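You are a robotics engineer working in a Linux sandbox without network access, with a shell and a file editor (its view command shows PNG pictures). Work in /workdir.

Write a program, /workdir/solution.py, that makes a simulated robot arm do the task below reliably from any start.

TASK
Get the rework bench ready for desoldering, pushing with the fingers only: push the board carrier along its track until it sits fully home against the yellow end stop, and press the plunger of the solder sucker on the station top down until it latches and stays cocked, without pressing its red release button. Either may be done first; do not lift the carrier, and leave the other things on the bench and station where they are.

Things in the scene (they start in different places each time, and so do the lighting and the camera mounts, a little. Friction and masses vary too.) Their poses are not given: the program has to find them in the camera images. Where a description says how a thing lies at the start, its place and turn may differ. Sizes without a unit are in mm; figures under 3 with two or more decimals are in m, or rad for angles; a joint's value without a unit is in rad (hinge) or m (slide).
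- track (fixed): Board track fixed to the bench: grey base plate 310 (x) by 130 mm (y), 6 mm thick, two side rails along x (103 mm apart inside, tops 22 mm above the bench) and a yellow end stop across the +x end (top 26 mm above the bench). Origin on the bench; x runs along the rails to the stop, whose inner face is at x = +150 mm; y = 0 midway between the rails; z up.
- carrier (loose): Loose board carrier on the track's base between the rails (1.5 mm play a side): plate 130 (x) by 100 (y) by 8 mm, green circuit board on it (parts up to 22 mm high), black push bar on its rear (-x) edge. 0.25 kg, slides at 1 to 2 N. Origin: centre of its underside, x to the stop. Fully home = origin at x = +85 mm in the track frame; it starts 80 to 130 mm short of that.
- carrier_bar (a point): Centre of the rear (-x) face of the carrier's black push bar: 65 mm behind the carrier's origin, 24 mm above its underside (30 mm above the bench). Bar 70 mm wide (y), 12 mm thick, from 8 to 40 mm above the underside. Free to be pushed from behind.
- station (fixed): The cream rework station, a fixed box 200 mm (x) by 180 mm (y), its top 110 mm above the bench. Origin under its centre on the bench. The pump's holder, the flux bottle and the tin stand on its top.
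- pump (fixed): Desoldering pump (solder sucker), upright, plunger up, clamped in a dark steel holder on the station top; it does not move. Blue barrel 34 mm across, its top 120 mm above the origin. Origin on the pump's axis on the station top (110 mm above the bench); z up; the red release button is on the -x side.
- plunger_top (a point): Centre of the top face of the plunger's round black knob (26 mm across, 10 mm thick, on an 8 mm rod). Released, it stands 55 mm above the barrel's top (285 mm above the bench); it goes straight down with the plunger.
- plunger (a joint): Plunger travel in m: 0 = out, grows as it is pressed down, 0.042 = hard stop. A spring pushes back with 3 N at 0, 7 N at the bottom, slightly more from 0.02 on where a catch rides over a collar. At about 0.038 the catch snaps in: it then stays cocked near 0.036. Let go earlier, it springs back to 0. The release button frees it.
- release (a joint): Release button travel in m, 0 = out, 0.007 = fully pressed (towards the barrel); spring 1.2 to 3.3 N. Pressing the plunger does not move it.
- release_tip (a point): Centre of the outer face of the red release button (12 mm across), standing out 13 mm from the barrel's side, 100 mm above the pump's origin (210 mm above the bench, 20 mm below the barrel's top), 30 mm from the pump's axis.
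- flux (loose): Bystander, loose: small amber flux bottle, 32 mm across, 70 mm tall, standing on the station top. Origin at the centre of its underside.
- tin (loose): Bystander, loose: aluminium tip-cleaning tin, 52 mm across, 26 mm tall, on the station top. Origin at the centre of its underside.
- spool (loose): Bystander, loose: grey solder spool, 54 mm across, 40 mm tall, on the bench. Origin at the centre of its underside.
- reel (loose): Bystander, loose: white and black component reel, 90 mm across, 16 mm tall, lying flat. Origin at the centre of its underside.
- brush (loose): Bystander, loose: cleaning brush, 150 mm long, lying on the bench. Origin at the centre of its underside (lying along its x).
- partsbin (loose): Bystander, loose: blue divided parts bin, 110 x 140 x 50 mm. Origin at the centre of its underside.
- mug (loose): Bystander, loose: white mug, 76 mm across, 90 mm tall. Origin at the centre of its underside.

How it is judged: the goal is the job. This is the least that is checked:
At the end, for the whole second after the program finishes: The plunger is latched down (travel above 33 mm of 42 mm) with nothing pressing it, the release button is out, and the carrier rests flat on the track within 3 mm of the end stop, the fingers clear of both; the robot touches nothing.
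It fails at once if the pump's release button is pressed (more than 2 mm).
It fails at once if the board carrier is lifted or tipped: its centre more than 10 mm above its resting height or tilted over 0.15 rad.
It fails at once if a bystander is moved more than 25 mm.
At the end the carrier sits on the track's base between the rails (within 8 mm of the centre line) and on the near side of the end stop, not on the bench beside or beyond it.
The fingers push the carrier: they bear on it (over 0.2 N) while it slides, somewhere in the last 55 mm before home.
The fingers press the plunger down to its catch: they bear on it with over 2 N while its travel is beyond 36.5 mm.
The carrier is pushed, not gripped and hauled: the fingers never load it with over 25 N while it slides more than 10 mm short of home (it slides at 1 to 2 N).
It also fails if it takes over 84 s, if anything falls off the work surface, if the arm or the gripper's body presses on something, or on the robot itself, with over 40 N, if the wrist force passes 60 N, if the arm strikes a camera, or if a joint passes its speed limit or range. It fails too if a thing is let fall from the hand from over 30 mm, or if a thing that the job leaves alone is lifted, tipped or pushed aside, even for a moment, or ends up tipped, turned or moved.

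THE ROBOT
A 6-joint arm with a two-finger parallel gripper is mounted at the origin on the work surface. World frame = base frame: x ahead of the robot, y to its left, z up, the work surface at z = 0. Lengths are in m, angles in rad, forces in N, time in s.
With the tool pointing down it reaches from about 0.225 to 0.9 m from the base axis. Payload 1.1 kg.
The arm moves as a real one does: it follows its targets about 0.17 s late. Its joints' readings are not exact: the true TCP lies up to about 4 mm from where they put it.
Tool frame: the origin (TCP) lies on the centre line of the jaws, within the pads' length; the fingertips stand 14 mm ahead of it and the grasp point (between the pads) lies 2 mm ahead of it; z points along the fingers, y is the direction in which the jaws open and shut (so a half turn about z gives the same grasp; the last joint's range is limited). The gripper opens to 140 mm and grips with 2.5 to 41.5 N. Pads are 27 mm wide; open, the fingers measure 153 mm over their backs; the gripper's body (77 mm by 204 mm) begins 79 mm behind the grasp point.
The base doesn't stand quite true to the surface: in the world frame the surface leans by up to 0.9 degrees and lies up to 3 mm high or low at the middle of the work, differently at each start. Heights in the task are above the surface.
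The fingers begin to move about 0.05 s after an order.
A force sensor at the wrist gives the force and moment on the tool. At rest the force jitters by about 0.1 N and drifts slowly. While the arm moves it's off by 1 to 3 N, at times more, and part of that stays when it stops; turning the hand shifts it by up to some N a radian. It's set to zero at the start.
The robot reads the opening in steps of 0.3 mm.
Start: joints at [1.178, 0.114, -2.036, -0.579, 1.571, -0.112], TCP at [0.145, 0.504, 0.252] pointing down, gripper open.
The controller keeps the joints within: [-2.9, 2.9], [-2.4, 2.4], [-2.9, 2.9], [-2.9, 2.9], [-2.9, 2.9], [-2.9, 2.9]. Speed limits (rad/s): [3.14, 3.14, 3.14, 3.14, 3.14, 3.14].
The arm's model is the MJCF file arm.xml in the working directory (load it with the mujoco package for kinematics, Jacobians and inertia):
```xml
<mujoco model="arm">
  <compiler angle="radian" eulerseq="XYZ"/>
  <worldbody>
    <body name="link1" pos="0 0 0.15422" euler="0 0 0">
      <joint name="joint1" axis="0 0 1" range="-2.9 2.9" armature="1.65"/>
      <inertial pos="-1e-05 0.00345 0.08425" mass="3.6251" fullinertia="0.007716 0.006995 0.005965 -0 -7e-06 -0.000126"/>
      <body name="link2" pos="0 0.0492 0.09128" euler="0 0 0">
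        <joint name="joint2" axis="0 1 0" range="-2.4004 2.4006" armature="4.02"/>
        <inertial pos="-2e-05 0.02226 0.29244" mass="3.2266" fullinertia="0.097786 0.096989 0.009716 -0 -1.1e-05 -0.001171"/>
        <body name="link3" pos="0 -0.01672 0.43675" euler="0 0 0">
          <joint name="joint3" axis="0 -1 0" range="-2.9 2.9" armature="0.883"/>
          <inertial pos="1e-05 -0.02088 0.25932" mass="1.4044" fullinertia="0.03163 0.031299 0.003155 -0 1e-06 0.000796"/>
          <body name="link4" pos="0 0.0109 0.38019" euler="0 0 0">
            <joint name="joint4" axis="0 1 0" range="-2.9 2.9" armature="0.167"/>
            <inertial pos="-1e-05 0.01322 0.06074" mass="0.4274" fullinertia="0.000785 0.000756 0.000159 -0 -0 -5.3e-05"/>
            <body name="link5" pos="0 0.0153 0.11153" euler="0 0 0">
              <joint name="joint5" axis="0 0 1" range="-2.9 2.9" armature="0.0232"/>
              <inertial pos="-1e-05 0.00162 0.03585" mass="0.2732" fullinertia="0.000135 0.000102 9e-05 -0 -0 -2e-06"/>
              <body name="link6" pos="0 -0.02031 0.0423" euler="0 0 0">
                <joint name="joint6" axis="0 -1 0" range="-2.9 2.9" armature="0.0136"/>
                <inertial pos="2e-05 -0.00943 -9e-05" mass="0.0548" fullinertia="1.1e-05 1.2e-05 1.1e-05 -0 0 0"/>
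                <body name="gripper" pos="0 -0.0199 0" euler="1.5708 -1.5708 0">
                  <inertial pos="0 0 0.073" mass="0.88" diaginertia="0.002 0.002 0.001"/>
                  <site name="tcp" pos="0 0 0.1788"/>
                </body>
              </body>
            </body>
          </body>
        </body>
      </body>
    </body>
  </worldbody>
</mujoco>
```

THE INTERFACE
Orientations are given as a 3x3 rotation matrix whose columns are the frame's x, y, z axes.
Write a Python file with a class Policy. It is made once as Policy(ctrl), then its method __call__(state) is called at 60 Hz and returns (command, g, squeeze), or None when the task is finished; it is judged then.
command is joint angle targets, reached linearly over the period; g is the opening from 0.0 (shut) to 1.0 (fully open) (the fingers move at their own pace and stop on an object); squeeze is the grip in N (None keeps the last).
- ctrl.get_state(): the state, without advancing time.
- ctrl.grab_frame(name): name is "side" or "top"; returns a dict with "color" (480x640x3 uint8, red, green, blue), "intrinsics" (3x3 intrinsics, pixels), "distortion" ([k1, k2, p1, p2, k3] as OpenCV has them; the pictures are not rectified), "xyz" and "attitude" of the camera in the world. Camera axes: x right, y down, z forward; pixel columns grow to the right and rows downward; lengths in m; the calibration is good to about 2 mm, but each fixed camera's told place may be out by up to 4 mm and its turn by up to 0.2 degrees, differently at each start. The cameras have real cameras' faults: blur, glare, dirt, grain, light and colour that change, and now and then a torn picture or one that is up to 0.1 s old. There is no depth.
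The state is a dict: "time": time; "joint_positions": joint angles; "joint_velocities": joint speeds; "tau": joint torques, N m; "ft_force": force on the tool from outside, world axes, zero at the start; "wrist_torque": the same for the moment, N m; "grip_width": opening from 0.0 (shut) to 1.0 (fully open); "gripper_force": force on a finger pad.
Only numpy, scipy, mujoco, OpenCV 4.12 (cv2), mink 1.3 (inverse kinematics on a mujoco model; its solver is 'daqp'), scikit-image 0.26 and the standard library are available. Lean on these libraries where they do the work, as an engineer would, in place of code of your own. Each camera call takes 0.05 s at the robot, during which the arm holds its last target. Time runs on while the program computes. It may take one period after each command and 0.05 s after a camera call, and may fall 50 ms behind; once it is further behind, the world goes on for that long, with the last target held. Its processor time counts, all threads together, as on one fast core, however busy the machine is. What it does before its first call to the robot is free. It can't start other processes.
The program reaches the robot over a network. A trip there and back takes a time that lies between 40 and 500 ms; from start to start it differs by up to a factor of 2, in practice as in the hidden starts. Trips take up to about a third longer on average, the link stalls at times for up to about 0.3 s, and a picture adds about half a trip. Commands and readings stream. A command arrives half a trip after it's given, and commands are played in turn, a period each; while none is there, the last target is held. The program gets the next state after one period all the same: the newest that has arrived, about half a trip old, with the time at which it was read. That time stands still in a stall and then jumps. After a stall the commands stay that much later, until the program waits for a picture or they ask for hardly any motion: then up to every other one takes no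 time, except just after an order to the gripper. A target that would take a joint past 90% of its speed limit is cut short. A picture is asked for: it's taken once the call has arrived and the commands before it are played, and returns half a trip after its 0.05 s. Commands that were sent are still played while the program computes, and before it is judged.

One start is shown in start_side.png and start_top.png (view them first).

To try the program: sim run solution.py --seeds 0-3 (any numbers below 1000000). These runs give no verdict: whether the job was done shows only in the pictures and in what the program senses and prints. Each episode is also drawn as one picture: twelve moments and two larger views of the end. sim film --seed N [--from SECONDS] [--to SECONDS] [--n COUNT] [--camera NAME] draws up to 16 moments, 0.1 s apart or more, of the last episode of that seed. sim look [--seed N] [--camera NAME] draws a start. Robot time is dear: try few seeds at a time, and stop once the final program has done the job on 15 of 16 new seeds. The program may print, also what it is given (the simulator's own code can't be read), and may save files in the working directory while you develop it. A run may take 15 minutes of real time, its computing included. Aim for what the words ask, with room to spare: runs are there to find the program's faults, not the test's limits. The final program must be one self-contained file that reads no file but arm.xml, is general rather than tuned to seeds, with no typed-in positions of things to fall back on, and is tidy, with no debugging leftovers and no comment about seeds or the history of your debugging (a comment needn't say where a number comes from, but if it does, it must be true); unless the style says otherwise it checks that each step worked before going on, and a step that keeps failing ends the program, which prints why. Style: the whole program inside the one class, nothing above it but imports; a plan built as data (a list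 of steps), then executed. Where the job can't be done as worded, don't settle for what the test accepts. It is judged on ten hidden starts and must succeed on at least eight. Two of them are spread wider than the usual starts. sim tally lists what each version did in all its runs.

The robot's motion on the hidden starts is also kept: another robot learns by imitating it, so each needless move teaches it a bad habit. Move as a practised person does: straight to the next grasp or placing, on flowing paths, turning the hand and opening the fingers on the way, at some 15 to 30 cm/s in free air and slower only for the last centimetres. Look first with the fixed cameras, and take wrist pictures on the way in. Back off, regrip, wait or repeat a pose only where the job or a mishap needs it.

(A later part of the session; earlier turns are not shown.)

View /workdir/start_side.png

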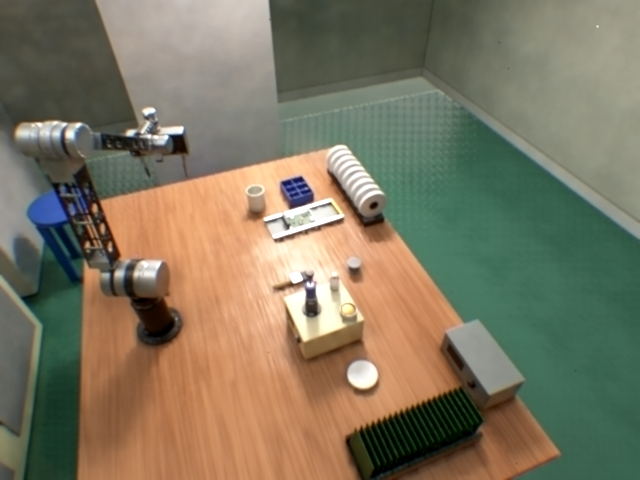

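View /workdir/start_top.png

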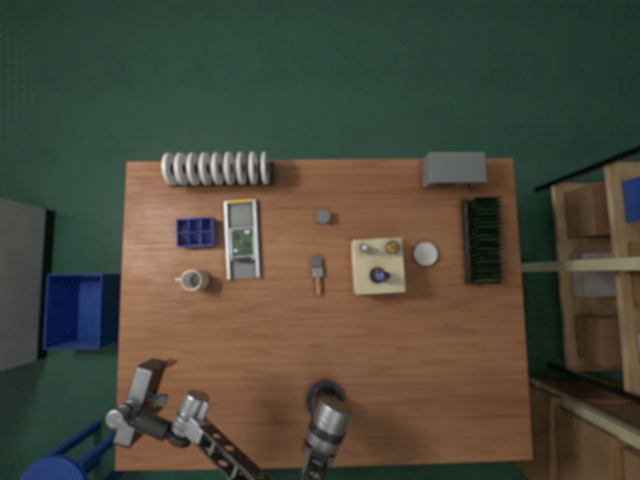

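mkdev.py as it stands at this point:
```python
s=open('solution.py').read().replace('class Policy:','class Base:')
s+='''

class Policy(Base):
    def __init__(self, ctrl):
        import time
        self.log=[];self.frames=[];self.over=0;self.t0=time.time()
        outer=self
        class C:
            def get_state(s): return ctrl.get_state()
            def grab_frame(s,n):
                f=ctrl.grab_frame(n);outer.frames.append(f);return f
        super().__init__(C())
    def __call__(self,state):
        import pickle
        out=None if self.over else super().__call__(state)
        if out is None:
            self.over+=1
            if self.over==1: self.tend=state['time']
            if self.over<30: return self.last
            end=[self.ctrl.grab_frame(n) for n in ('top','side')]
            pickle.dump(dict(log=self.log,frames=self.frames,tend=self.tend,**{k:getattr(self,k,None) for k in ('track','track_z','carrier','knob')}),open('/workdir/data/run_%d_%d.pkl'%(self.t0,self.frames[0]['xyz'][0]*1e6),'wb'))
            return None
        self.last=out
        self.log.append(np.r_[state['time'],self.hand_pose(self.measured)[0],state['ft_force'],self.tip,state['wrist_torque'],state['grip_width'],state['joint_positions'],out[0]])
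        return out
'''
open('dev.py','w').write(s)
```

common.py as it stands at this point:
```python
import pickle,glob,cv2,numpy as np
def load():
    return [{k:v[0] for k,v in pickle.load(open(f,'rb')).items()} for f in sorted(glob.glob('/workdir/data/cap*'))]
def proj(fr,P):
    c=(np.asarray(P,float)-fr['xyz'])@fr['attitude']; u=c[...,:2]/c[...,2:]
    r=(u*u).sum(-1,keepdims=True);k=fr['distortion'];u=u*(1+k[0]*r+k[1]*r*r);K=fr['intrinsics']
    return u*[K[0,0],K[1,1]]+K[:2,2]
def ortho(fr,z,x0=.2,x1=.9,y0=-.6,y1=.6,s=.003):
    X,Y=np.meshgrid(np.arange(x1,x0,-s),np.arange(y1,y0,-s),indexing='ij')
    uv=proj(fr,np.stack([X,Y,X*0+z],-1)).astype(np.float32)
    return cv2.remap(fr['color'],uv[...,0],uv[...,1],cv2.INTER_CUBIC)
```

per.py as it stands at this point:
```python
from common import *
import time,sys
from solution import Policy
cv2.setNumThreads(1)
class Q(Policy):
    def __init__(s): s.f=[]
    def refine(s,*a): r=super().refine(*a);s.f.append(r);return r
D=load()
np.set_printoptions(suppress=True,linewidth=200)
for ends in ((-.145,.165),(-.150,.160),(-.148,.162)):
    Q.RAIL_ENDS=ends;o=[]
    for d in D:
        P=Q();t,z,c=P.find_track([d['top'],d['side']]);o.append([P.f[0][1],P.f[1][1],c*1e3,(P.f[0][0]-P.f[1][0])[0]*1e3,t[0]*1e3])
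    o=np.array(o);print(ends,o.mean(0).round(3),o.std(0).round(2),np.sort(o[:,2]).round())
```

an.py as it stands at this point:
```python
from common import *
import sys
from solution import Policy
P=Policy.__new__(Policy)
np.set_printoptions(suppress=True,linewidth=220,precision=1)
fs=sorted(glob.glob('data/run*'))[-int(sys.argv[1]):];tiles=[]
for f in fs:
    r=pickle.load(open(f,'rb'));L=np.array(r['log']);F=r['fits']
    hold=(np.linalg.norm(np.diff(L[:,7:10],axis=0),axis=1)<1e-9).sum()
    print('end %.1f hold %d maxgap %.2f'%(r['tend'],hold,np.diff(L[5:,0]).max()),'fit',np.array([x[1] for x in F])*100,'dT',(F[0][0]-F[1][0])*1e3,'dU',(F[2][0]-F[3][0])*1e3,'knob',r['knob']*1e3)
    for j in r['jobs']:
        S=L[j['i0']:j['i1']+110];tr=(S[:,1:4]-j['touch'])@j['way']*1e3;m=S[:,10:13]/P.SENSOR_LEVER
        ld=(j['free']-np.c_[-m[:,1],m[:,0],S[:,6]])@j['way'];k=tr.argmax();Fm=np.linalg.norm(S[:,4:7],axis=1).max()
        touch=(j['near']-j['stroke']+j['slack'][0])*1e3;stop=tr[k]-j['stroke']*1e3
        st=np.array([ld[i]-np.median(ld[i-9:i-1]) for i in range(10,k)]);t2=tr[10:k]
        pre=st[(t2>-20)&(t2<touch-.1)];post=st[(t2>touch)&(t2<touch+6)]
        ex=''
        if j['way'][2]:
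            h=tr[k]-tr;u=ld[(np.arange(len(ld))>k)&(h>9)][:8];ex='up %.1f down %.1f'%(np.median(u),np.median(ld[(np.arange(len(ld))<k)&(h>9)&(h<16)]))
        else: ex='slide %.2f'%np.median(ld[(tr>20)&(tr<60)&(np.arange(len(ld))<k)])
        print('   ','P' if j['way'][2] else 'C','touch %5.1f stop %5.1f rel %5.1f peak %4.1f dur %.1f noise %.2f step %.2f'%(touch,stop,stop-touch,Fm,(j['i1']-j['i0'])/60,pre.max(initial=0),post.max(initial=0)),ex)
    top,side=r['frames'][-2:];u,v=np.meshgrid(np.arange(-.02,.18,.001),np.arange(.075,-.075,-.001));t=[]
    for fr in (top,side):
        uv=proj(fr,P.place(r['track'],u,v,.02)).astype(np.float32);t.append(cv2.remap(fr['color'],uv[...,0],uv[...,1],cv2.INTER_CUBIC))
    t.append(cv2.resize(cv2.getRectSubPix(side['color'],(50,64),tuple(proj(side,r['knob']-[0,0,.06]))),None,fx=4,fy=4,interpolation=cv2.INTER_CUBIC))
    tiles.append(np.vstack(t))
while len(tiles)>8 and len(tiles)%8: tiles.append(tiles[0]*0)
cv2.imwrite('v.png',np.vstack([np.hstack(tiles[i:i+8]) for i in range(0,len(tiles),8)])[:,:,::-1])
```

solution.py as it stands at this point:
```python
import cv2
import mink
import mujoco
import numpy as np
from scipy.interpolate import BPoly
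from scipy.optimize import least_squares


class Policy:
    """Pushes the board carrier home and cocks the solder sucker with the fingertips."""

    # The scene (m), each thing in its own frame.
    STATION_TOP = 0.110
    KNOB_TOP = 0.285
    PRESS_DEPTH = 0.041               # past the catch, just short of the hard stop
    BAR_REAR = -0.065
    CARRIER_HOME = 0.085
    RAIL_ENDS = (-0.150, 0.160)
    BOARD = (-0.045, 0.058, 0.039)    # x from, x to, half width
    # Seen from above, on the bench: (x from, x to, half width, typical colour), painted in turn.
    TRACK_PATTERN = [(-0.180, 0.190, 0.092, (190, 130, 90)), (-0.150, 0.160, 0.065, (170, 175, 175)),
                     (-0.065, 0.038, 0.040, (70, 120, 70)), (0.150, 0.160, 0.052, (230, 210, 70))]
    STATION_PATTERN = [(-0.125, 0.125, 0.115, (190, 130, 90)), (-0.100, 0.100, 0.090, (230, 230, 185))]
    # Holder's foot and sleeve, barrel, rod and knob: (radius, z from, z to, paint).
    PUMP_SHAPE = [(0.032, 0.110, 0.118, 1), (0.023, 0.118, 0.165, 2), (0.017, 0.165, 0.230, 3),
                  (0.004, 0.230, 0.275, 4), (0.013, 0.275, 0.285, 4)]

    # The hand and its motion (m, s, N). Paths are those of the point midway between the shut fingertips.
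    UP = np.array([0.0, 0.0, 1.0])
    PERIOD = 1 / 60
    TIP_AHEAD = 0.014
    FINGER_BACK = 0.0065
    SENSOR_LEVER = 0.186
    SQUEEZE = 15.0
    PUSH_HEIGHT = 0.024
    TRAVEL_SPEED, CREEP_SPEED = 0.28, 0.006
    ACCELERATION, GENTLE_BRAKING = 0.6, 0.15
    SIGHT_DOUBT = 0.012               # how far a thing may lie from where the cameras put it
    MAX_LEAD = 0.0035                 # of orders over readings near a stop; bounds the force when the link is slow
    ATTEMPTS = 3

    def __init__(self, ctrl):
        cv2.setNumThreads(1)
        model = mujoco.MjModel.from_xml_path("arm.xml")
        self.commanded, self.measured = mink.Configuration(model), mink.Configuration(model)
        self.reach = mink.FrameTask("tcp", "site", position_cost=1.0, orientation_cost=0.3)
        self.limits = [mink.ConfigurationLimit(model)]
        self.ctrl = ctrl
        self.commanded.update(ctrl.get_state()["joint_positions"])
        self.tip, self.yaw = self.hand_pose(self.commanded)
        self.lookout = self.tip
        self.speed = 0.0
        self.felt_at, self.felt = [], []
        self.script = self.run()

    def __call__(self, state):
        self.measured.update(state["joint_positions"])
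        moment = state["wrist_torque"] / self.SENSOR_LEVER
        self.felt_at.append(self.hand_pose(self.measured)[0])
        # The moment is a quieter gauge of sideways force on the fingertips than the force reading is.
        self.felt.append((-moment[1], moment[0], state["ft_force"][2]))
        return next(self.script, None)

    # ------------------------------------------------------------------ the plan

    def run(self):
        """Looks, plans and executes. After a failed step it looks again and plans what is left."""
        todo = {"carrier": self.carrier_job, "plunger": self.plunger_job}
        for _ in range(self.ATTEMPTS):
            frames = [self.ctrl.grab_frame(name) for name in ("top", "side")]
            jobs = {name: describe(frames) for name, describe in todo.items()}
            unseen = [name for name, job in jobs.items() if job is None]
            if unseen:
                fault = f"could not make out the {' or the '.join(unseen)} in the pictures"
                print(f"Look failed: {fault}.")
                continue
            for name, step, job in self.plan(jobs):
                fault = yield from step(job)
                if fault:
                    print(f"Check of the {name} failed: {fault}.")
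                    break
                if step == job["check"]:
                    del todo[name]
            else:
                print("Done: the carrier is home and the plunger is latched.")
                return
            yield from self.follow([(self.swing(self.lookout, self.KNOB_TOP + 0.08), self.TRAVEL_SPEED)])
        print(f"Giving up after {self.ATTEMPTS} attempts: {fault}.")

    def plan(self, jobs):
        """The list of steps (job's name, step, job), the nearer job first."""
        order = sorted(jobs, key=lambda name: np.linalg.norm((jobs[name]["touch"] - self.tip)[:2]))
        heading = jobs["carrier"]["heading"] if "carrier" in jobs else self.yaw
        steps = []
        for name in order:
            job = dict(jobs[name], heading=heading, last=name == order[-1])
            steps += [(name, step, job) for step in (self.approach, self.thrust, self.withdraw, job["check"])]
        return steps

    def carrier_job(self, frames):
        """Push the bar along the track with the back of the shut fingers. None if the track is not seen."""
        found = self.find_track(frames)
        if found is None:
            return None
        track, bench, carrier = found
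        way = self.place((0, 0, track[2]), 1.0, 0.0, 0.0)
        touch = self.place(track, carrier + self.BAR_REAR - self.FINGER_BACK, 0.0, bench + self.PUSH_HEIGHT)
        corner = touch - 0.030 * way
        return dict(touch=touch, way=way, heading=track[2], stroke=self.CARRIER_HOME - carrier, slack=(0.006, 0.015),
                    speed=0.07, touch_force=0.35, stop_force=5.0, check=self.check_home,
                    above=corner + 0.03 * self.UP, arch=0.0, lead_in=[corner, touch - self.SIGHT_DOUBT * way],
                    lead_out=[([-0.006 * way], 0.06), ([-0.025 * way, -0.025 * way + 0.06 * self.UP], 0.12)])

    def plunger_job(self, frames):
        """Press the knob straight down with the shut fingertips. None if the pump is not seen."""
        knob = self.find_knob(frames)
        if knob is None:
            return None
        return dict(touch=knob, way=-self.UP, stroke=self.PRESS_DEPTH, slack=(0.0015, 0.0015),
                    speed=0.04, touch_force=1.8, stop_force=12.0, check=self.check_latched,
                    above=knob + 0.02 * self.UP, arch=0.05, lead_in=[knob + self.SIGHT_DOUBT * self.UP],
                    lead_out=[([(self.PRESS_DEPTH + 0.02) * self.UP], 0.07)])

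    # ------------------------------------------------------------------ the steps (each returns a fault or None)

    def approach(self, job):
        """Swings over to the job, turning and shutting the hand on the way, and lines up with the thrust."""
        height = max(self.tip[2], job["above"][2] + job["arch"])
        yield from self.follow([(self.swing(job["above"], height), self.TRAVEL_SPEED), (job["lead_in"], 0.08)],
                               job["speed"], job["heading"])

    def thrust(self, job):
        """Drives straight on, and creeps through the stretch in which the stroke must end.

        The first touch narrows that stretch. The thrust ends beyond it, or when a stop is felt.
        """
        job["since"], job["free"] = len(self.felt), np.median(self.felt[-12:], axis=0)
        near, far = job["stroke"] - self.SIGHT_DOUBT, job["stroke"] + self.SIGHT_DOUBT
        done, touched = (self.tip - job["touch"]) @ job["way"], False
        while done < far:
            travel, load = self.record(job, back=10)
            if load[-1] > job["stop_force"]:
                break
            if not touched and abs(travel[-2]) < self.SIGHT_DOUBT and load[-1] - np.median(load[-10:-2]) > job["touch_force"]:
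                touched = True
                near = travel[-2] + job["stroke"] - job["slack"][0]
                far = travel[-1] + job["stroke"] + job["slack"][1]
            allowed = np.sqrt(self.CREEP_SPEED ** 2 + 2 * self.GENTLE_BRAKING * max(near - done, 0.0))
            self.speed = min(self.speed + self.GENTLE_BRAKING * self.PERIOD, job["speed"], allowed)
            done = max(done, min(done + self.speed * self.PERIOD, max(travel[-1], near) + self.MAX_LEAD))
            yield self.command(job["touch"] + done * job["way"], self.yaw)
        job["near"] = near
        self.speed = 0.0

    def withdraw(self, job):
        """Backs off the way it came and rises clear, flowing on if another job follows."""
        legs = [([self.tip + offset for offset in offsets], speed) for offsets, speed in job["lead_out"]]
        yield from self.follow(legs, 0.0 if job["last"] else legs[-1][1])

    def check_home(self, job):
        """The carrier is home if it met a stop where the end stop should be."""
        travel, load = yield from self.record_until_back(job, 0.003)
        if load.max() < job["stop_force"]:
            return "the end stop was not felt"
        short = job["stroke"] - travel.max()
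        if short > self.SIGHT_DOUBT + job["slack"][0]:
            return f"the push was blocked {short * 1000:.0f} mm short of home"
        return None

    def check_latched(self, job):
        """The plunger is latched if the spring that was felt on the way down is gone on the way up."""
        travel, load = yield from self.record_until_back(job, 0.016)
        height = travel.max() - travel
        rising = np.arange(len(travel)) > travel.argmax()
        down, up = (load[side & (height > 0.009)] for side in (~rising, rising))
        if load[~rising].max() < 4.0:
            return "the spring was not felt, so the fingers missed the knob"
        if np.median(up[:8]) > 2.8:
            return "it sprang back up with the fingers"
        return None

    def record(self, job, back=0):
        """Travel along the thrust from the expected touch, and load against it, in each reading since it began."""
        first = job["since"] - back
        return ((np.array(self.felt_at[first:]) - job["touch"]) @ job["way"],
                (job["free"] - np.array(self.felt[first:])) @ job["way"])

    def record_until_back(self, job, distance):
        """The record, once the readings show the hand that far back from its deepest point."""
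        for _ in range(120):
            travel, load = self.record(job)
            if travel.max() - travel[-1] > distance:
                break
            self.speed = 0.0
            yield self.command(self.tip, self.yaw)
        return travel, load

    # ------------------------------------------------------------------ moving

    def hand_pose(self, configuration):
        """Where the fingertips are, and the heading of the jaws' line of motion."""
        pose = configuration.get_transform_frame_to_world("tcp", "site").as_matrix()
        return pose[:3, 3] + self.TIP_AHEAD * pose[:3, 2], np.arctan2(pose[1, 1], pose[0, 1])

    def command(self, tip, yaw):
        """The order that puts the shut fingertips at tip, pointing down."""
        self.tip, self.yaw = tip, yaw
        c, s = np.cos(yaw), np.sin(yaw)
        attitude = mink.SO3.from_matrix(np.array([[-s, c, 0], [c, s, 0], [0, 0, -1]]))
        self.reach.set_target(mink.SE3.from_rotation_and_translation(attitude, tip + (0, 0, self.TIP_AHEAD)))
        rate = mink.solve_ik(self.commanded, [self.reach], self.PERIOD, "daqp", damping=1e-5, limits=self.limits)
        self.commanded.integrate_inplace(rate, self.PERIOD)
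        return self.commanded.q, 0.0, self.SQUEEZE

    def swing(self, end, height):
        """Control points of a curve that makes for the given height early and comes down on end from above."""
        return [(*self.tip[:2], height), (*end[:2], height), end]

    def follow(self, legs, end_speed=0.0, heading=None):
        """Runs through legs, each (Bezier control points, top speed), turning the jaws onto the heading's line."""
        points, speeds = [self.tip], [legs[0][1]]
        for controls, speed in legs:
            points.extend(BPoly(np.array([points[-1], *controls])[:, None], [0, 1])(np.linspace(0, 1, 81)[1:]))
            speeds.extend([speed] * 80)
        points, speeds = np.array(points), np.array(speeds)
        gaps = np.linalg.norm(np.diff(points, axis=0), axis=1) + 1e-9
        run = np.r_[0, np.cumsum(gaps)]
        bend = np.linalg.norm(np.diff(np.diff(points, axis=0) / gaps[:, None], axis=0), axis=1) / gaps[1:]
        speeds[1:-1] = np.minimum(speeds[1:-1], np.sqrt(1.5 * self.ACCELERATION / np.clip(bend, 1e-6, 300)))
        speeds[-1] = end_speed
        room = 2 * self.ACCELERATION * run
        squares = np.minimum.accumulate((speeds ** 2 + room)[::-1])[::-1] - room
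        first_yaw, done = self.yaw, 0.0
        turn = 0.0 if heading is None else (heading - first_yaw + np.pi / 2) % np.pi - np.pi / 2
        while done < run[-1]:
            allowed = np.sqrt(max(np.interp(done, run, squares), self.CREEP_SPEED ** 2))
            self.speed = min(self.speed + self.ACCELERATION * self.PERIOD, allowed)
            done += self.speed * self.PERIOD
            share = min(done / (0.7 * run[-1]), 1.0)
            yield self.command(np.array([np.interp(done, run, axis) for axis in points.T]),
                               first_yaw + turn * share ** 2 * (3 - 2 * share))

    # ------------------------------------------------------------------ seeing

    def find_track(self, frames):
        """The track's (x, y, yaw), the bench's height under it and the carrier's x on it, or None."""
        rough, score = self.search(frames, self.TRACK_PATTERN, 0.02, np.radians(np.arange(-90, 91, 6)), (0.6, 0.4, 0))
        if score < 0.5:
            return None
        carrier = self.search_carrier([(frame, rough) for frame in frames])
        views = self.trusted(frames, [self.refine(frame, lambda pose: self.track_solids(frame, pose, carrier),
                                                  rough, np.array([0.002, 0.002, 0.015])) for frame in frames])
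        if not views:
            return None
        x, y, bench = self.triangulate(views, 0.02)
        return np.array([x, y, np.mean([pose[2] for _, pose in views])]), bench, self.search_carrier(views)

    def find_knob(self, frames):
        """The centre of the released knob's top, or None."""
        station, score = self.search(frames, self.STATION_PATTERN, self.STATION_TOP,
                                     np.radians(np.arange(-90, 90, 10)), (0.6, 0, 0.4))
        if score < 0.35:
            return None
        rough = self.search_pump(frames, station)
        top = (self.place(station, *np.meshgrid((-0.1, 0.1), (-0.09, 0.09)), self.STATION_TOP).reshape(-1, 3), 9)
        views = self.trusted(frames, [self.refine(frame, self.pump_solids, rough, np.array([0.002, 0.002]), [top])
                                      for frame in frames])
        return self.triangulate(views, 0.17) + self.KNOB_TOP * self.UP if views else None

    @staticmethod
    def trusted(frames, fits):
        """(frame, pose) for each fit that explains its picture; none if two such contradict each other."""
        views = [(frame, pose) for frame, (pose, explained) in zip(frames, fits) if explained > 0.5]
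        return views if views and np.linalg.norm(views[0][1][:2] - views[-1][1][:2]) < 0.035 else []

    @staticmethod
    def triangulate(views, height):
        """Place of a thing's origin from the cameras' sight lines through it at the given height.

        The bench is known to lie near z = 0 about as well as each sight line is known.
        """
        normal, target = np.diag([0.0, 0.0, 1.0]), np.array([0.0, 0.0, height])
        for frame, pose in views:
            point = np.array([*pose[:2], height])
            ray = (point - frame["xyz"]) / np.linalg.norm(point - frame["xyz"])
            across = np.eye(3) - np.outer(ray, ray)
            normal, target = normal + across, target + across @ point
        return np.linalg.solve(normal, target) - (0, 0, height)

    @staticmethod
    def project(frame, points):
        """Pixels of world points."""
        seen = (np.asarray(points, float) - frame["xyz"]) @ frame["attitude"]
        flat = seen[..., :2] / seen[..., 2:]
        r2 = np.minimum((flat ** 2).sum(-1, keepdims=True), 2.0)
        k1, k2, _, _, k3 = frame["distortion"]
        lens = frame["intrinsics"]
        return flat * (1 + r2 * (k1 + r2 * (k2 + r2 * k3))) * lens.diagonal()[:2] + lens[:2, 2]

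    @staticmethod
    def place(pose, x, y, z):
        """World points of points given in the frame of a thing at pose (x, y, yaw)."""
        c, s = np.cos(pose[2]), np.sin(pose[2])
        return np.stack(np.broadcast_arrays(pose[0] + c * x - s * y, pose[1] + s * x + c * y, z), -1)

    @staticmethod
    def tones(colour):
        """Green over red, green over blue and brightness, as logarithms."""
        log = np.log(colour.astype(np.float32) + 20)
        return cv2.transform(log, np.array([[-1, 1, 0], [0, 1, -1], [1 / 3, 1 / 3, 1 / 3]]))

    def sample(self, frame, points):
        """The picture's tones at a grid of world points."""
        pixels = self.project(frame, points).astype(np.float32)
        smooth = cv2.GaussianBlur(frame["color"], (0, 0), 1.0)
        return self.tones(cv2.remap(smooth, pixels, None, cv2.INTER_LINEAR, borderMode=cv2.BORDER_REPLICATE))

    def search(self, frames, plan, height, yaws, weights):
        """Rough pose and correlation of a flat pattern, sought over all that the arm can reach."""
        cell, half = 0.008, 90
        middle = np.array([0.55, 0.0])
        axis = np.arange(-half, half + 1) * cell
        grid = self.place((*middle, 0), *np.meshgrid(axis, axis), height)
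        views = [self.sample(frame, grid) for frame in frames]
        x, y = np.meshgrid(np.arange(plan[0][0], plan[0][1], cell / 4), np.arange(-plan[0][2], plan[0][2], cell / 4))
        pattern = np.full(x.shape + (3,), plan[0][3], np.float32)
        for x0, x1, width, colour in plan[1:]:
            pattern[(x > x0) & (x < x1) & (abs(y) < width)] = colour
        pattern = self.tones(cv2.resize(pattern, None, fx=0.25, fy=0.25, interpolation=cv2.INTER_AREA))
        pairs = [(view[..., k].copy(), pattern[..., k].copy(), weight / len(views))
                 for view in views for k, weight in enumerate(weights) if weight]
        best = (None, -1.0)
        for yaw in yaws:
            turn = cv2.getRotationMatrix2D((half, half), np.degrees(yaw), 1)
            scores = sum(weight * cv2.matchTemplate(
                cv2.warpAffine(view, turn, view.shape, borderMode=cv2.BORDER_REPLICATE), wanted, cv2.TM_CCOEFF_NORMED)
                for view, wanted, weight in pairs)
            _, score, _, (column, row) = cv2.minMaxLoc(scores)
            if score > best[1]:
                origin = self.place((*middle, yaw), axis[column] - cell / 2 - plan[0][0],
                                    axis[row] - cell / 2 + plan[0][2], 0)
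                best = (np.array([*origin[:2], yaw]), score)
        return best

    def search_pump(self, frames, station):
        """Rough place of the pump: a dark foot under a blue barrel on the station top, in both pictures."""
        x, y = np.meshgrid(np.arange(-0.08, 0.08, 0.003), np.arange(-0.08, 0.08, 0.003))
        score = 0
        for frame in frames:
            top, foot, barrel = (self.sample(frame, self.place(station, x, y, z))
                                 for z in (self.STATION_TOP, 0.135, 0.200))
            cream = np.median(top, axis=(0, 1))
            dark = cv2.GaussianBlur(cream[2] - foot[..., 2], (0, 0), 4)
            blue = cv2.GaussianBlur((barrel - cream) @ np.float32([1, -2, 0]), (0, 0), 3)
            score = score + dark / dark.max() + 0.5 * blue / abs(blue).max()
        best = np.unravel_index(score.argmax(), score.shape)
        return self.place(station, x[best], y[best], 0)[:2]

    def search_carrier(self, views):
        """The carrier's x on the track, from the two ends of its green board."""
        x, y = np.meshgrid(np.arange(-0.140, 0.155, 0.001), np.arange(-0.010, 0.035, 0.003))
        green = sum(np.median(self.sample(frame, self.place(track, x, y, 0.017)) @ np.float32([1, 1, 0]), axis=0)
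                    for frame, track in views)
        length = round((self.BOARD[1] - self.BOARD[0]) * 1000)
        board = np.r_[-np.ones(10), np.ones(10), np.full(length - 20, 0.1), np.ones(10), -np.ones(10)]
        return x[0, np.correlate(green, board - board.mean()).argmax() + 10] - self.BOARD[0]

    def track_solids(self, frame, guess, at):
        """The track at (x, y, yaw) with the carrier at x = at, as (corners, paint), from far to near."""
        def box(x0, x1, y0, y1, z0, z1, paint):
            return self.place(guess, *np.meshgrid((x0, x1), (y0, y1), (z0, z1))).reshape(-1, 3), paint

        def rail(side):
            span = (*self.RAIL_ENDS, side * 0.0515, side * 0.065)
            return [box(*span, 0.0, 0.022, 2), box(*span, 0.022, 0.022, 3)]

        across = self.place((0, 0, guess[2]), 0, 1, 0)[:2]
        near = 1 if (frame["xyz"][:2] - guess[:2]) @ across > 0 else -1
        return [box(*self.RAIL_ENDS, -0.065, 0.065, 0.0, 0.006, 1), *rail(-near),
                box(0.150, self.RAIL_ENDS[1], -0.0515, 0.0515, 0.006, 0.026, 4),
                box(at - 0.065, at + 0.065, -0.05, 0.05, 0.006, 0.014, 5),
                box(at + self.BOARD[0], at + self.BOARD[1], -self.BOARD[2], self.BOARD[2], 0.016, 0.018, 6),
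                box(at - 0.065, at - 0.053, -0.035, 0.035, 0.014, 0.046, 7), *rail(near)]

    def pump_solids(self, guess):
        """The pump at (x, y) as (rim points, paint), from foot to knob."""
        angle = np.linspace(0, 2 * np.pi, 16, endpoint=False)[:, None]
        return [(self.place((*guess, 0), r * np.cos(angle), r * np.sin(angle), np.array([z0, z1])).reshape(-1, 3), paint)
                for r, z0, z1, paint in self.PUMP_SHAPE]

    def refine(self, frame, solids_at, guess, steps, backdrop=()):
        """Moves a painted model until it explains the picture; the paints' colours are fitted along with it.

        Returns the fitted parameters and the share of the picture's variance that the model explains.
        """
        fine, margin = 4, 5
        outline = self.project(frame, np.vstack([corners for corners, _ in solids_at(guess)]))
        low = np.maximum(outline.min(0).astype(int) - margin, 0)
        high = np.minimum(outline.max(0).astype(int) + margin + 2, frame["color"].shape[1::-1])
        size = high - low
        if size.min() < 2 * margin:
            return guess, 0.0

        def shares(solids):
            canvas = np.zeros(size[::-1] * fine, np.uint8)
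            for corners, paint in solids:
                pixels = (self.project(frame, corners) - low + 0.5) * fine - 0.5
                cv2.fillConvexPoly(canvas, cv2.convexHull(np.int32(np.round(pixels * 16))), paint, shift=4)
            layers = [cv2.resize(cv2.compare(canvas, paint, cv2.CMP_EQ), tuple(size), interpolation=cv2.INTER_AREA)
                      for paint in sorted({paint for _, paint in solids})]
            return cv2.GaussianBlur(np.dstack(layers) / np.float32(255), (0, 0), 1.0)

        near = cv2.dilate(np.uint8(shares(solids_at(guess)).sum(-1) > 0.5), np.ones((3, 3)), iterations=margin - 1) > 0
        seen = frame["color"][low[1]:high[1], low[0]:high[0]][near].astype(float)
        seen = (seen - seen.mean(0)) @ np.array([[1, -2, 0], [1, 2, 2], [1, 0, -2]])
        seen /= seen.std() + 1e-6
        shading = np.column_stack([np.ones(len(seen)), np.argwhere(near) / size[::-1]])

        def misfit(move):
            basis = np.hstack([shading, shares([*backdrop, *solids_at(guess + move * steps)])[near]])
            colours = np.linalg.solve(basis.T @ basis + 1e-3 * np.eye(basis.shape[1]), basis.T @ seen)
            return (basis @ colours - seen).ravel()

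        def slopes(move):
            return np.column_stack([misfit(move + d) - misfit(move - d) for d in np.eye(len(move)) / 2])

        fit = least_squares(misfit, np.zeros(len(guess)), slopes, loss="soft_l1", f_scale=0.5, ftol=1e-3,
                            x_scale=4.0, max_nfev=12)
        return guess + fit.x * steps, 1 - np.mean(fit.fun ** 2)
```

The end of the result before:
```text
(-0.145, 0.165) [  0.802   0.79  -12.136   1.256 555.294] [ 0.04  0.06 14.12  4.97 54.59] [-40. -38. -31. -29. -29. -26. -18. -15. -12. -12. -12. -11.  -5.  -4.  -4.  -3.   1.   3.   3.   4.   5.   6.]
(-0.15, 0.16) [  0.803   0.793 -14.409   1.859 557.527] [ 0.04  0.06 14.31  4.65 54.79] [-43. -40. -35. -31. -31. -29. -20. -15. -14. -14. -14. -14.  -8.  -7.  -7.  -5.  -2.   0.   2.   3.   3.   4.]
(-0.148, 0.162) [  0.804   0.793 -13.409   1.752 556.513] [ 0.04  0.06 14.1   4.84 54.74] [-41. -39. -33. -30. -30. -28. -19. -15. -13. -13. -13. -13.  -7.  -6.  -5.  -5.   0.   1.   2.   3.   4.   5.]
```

```bash
cd /workdir; python mkdev.py; sim run dev.py --seeds 3,9,12,16 | grep -v drawn; python an.py 4
```

View /workdir/v.png

```text
seed 3: ran (16.87 s, 0.33 s of it while the program computed)
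  peaks (forces smoothed over 0.04 s; joint_speed as a share of its limit): {'wrist_N': 21.63, 'joint_speed': 0.26}
  printed:
    Done: the carrier is home and the plunger is latched.
seed 9: ran (16.16 s, 0.17 s of it while the program computed)
  peaks (forces smoothed over 0.04 s; joint_speed as a share of its limit): {'wrist_N': 21.03, 'joint_speed': 0.37}
  printed:
    Done: the carrier is home and the plunger is latched.
seed 12: ran (15.88 s, 0.25 s of it while the program computed)
  peaks (forces smoothed over 0.04 s; joint_speed as a share of its limit): {'wrist_N': 23.38, 'joint_speed': 0.3}
  printed:
    Done: the carrier is home and the plunger is latched.
seed 16: ran (15.87 s, 0.2 s of it while the program computed)
  peaks (forces smoothed over 0.04 s; joint_speed as a share of its limit): {'wrist_N': 26.19, 'joint_speed': 0.33}
  printed:
    Done: the carrier is home and the plunger is latched.
4 run
end 13.8 hold 9 maxgap 0.08 fit [82.2 84.1 85.7 80.7] dT [ 0.8  6.6 -6.8] dU [ 8.3 15.9] knob [ 529.2 -302.6  280.2]
    C touch  -3.1 stop  -0.4 rel   2.7 peak 21.8 dur 3.7 noise 0.03 step 1.84 slide 1.06
    P touch  -3.1 stop  -2.3 rel   0.8 peak  8.8 dur 2.1 noise 0.92 step 3.13 up 0.2 down 7.8
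end 13.1 hold 4 maxgap 0.10 fit [78.2 60.5 85.9 86.2] dT [ 8.7  2.5 -2.4] dU [ 3.1 -0.7] knob [ 607.5 -124.4  285. ]
    C touch   2.1 stop   5.4 rel   3.2 peak 23.9 dur 3.9 noise 0.07 step 1.21 slide 0.83
    P touch  -5.2 stop  -4.6 rel   0.6 peak  8.6 dur 1.9 noise 0.46 step 2.97 up -0.5 down 6.4
end 12.8 hold 2 maxgap 0.03 fit [81.5 81.3 87.1 88. ] dT [ 0.2 -3.3 -9. ] dU [-4.4 -3.2] knob [ 647.4 -204.8  286.1]
    C touch   4.9 stop   2.4 rel  -2.5 peak 25.0 dur 2.9 noise 0.05 step 0.95 slide 0.69
    P touch  -5.5 stop  -5.0 rel   0.5 peak  8.3 dur 1.8 noise 0.88 step 3.18 up -0.9 down 6.1
end 13.5 hold 0 maxgap 0.03 fit [71.4 75.6 85.2 83.3] dT [ 9.7 -3.3  4.5] dU [8.1 5. ] knob [ 474.  -287.7  283.2]
    C touch  -2.5 stop   4.0 rel   6.5 peak 20.9 dur 4.0 noise 0.04 step 1.30 slide 0.67
    P touch  -6.8 stop  -5.5 rel   1.4 peak 10.4 dur 1.9 noise 0.75 step 3.09 up 0.6 down 7.6
```

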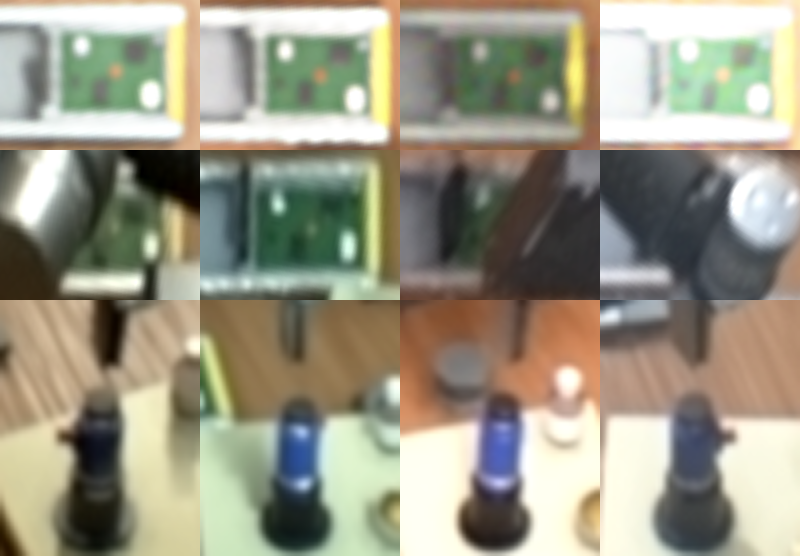

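```bash
cd /workdir; python - <<'E'
s=open('solution.py').read()
def rep(a,b):
    global s
    assert s.count(a)==1,a
    s=s.replace(a,b)
rep("PRESS_DEPTH = 0.041               #","PRESS_DEPTH = 0.0415              #")
rep("    TIP_AHEAD = 0.014\n    FINGER_BACK = 0.0065\n    SENSOR_LEVER = 0.186\n",
"""    TIP_AHEAD = 0.018                 # from the TCP to where the fingertips make contact, as measured by touch
    FINGER_BACK = 0.004               # from the jaws' centre line to where a finger's back does, likewise
    SENSOR_LEVER = 0.186              # from the wrist sensor to the fingertips
""")
rep("0.28, 0.006","0.28, 0.007")
rep("ATTEMPTS = 3","ATTEMPTS = 4")
rep("""        self.felt_at, self.felt = [], []
""","""        self.read_at, self.felt_at, self.felt = None, [], []
""")
a=s.index("        self.measured.update(state");b=s.index("        return next(self.script")
s=s[:a]+'''        if state["time"] != self.read_at:
            self.read_at = state["time"]
            self.measured.update(state["joint_positions"])
            self.felt_at.append(self.hand_pose(self.measured)[0])
            # The moment is a quieter gauge of sideways force on the fingertips than the force reading is.
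            moment = state["wrist_torque"] / self.SENSOR_LEVER
            self.felt.append((-moment[1], moment[0], state["ft_force"][2]))
'''+s[b:]
a=s.index("        return dict(touch=touch, way=way");b=s.index("    def plunger_job")
s=s[:a]+'''        return dict(touch=touch, way=way, heading=track[2], stroke=self.CARRIER_HOME - carrier,
                    speed=0.08, preload=None, stop_force=5.0, check=self.check_home,
                    above=corner + 0.03 * self.UP, arch=0.0, lead_in=[corner, touch - self.SIGHT_DOUBT * way],
                    lead_out=[([-0.006 * way], 0.08), ([-0.025 * way, -0.025 * way + 0.06 * self.UP], 0.15)])

'''+s[b:]
rep("stroke=self.PRESS_DEPTH, slack=(0.0015, 0.0015),","stroke=self.PRESS_DEPTH,")
rep("touch_force=1.8","preload=3.0")
rep('height = max(self.tip[2], job["above"][2] + job["arch"])','height = max(self.tip[2] + 0.4 * self.speed, job["above"][2] + job["arch"])')
a=s.index("    def thrust");b=s.index("    def withdraw")
s=s[:a]+'''    def thrust(self, job):
        """Drives straight on, creeping through the stretch in which the stroke must end, until a stop is felt.

        A preloaded spring gives a sharp first touch, which narrows that stretch enough to end short of the stop.
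        """
        job["since"], job["free"] = len(self.felt), np.median(self.felt[-12:], axis=0)
        near, far = job["stroke"] - self.SIGHT_DOUBT, job["stroke"] + 1.5 * self.SIGHT_DOUBT
        done, awaited = (self.tip - job["touch"]) @ job["way"], job["preload"]
        while done < far:
            travel, load = self.record(job, earlier=10)
            if load[-3:].min() > job["stop_force"]:
                break
            in_range = travel[-1] > -2 * self.SIGHT_DOUBT and travel[-2] < self.SIGHT_DOUBT
            if awaited and in_range and load[-1] - np.median(load[-10:-2]) > 0.6 * awaited:
                awaited = None
                near, far = travel[-2:] + job["stroke"] + (-self.TOUCH_DOUBT, self.TOUCH_DOUBT)
            allowed = np.sqrt(self.CREEP_SPEED ** 2 + 2 * self.GENTLE_BRAKING * max(near - done, 0.0))
            self.speed = min(self.speed + self.GENTLE_BRAKING * self.PERIOD, job["speed"], allowed)
            done = np.clip(max(travel[-1], near) + self.MAX_LEAD, done, done + self.speed * self.PERIOD)
            yield self.command(job["touch"] + done * job["way"], self.yaw)
        self.speed = 0.0

'''+s[b:]
rep("    MAX_LEAD =","    TOUCH_DOUBT = 0.0015              # and from where it was felt\n    MAX_LEAD =")
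a=s.index("    def check_home");b=s.index("    def record_until_back")
s=s[:a]+'''    def check_home(self, job):
        """The carrier is home if it met a stop where the end stop should be."""
        travel, load = yield from self.record_until_back(job, 0.003)
        if load[travel > travel.max() - 0.002].max() < job["stop_force"]:
            return "the end stop was not felt"
        short = job["stroke"] - travel.max()
        if short > self.SIGHT_DOUBT:
            return f"the push was blocked {short * 1000:.0f} mm short of home"
        return None

    def check_latched(self, job):
        """The plunger is latched if the spring that was felt at the bottom is gone on the way up."""
        travel, load = yield from self.record_until_back(job, 0.015)
        deepest = travel.argmax()
        height = travel[deepest] - travel
        if np.median(load[height < 0.004]) < job["preload"]:
            return "the spring was not felt, so the fingers missed the knob"
        rising = load[deepest:][height[deepest:] > 0.009][:8]
        if rising.size == 0 or np.median(rising) > job["preload"]:
            return "it did not stay down when the fingers rose"
        return None

    def record(self, job, earlier=0):
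        """Travel along the thrust from the expected touch, and load against it, in each reading since it began."""
        first = job["since"] - earlier
        return ((np.array(self.felt_at[first:]) - job["touch"]) @ job["way"],
                (job["free"] - np.array(self.felt[first:])) @ job["way"])

'''+s[b:]
a=s.index("        views = [(frame, pose) for frame, (pose, explained)");b=s.index("    @staticmethod\n    def triangulate")
s=s[:a]+'''        views = [(frame, pose) for frame, (pose, explained) in zip(frames, fits) if explained > 0.5]
        if len(views) == 2:
            # An error in the bench's height parts the two fits along the cameras' baseline, but not across it.
            baseline, apart = (frames[1]["xyz"] - frames[0]["xyz"])[:2], (views[1][1] - views[0][1])[:2]
            across = np.linalg.det([baseline, apart]) / np.linalg.norm(baseline)
            if abs(across) > 0.02 or np.linalg.norm(apart) > 0.035:
                return []
        return views

'''+s[b:]
open('solution.py','w').write(s)
a=open('an.py').read()
a=a.replace("touch=(j['near']-j['stroke']+j['slack'][0])*1e3;","").replace("        pre=st[","        w=(t2>-20)&(st>(1.8 if j['way'][2] else .35));touch=tr[9:k-1][w][0] if w.any() else np.nan\n        pre=st[")
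open('an.py','w').write(a)
E
cat > stress.py <<'E'
from common import *
import sys
from solution import Policy
cv2.setNumThreads(1)
P=Policy.__new__(Policy);D=load();rng=np.random.default_rng(int(sys.argv[1]));np.set_printoptions(suppress=True,precision=1,linewidth=200)
yy,xx=np.mgrid[:480,:640];E=[];none=[0,0]
for i,d in enumerate(D):
    F=[d['top'],d['side']];t0=P.find_track(F);k0=P.find_knob(F)
    for what in (0,1):
      for rep in range(2):
        c=rng.integers(2);G=[dict(f) for f in F];p=[*t0[0][:2],.02] if what==0 else k0-[0,0,.1]
        u=proj(F[c],p)+rng.normal(0,12,2);sg=rng.uniform(10,45);al=rng.uniform(.6,.95);col=rng.choice([255,40])
        w=(al*np.exp(-((xx-u[0])**2+(yy-u[1])**2)/2/sg**2))[...,None]
        G[c]['color']=np.clip(F[c]['color']*(1-w)+w*col+rng.normal(0,4,(480,640,3)),0,255).astype(np.uint8)
        if what==0:
            t=P.find_track(G);e=None if t is None else np.r_[t[0]-t0[0],t[2]-t0[2]]*1e3
            bad=e is None or np.abs(e[[0,1]]).max()>5 or abs(e[2])>30 or abs(e[3])>7
        else:
            k=P.find_knob(G);e=None if k is None else (k-k0)*1e3;bad=e is None or np.abs(e).max()>5
        if bad: print(i,'track' if what==0 else 'knob','cam',c,'sg %.0f al %.2f'%(sg,al),col,e)
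E
for i in 1 2 3; do OMP_NUM_THREADS=1 python stress.py $i > st$i.txt & done; wait; cat st?.txt
```

```text
6 track cam 1 sg 28 al 0.70 255 [ 1.   5.3 -0.3  0. ]
7 track cam 0 sg 28 al 0.73 40 [ 5.4  1.4  1.1 -9. ]
19 track cam 1 sg 36 al 0.74 40 [ 5.  -0.4 -4.5 -3. ]
2 knob cam 0 sg 17 al 0.87 255 [102.   58.2   2.2]
6 knob cam 0 sg 24 al 0.74 255 [ -3.7 -13.8   1.6]
19 track cam 1 sg 18 al 0.94 40 [ 5.8 -0.3 -3.  -3. ]
3 knob cam 0 sg 19 al 0.93 255 [ -6.5 -14.3   4.4]
7 track cam 0 sg 27 al 0.91 255 [ 6.   2.9  1.4 -4. ]
12 knob cam 0 sg 27 al 0.94 255 [-0.7 -7.6  2. ]
```

```bash
cd /workdir; python - <<'E'
s=open('solution.py').read()
a="score = score + dark / dark.max() + 0.5 * blue / abs(blue).max()"
assert a in s
s=s.replace(a,"score = score + dark / (abs(dark).max() + 0.4) + 0.7 * blue / (abs(blue).max() + 0.4)")
open('solution.py','w').write(s)
E
for i in 1 2 3 4; do OMP_NUM_THREADS=1 python stress.py $i > st$i.txt & done; wait; cat st?.txt
cat > per.py <<'E'
from common import *
from solution import Policy
cv2.setNumThreads(1)
class Q(Policy):
    def __init__(s): s.f=[]
    def refine(s,*a): r=super().refine(*a);s.f.append((*r,a[2]));return r
np.set_printoptions(suppress=True,linewidth=200,precision=0)
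for d in load():
    P=Q();k=P.find_knob([d['top'],d['side']]);print(k*1e3,(k[:2]-P.f[0][2])*1e3,round(P.f[0][1],2),round(P.f[1][1],2))
E
python per.py
```

```text
6 track cam 1 sg 28 al 0.70 255 [ 1.   5.3 -0.3  0. ]
7 track cam 0 sg 28 al 0.73 40 [ 5.4  1.4  1.1 -9. ]
19 track cam 1 sg 36 al 0.74 40 [ 5.  -0.4 -4.5 -3. ]
6 knob cam 0 sg 24 al 0.74 255 [ -3.7 -13.8   1.6]
19 track cam 1 sg 18 al 0.94 40 [ 5.8 -0.3 -3.  -3. ]
7 track cam 0 sg 27 al 0.91 255 [ 6.   2.9  1.4 -4. ]
12 knob cam 0 sg 27 al 0.94 255 [-0.6 -7.3  2.1]
6 track cam 1 sg 31 al 0.81 255 [1.1 5.3 0.6 0. ]
7 track cam 0 sg 22 al 0.76 255 [ 5.5  2.1 -0.9 -6. ]
12 knob cam 0 sg 26 al 0.94 255 [-0.6 -7.7  2.1]
19 knob cam 0 sg 40 al 0.90 255 [-0.8 -5.   2.1]
[512. 102. 285.] [ 3. -3.] 0.89 0.71
[ 613. -257.  282.] [ 2. -2.] 0.86 0.84
[499. 298. 282.] [-2. -0.] 0.86 0.79
[543. 187. 286.] [1. 9.] 0.88 0.83
[ 529. -302.  280.] [-2. -8.] 0.86 0.81
[ 651. -234.  282.] [ 1. -3.] 0.88 0.7
[578. 145. 283.] [3. 7.] 0.93 0.86
[ 514. -227.  285.] [ 1. -1.] 0.85 0.8
[641.  98. 287.] [4. 9.] 0.87 0.85
[ 474. -288.  283.] [ -2. -10.] 0.84 0.83
[582. 258. 289.] [2. 6.] 0.83 0.85
[ 608. -124.  285.] [2. 4.] 0.86 0.87
[400. 269. 283.] [-2.  2.] 0.8 0.75
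[ 465. -183.  280.] [ 1. -4.] 0.88 0.81
[ 554. -185.  281.] [-1. -5.] 0.89 0.73
[ 647. -205.  286.] [1. 1.] 0.87 0.88
[651. 214. 285.] [2. 4.] 0.84 0.92
[560. 185. 284.] [-1.  2.] 0.86 0.85
[ 540. -223.  286.] [-1. -3.] 0.78 0.77
[ 584. -237.  283.] [2. 1.] 0.87 0.88
[ 518. -260.  285.] [2. 1.] 0.81 0.86
[449.  94. 283.] [2. 4.] 0.88 0.78
```

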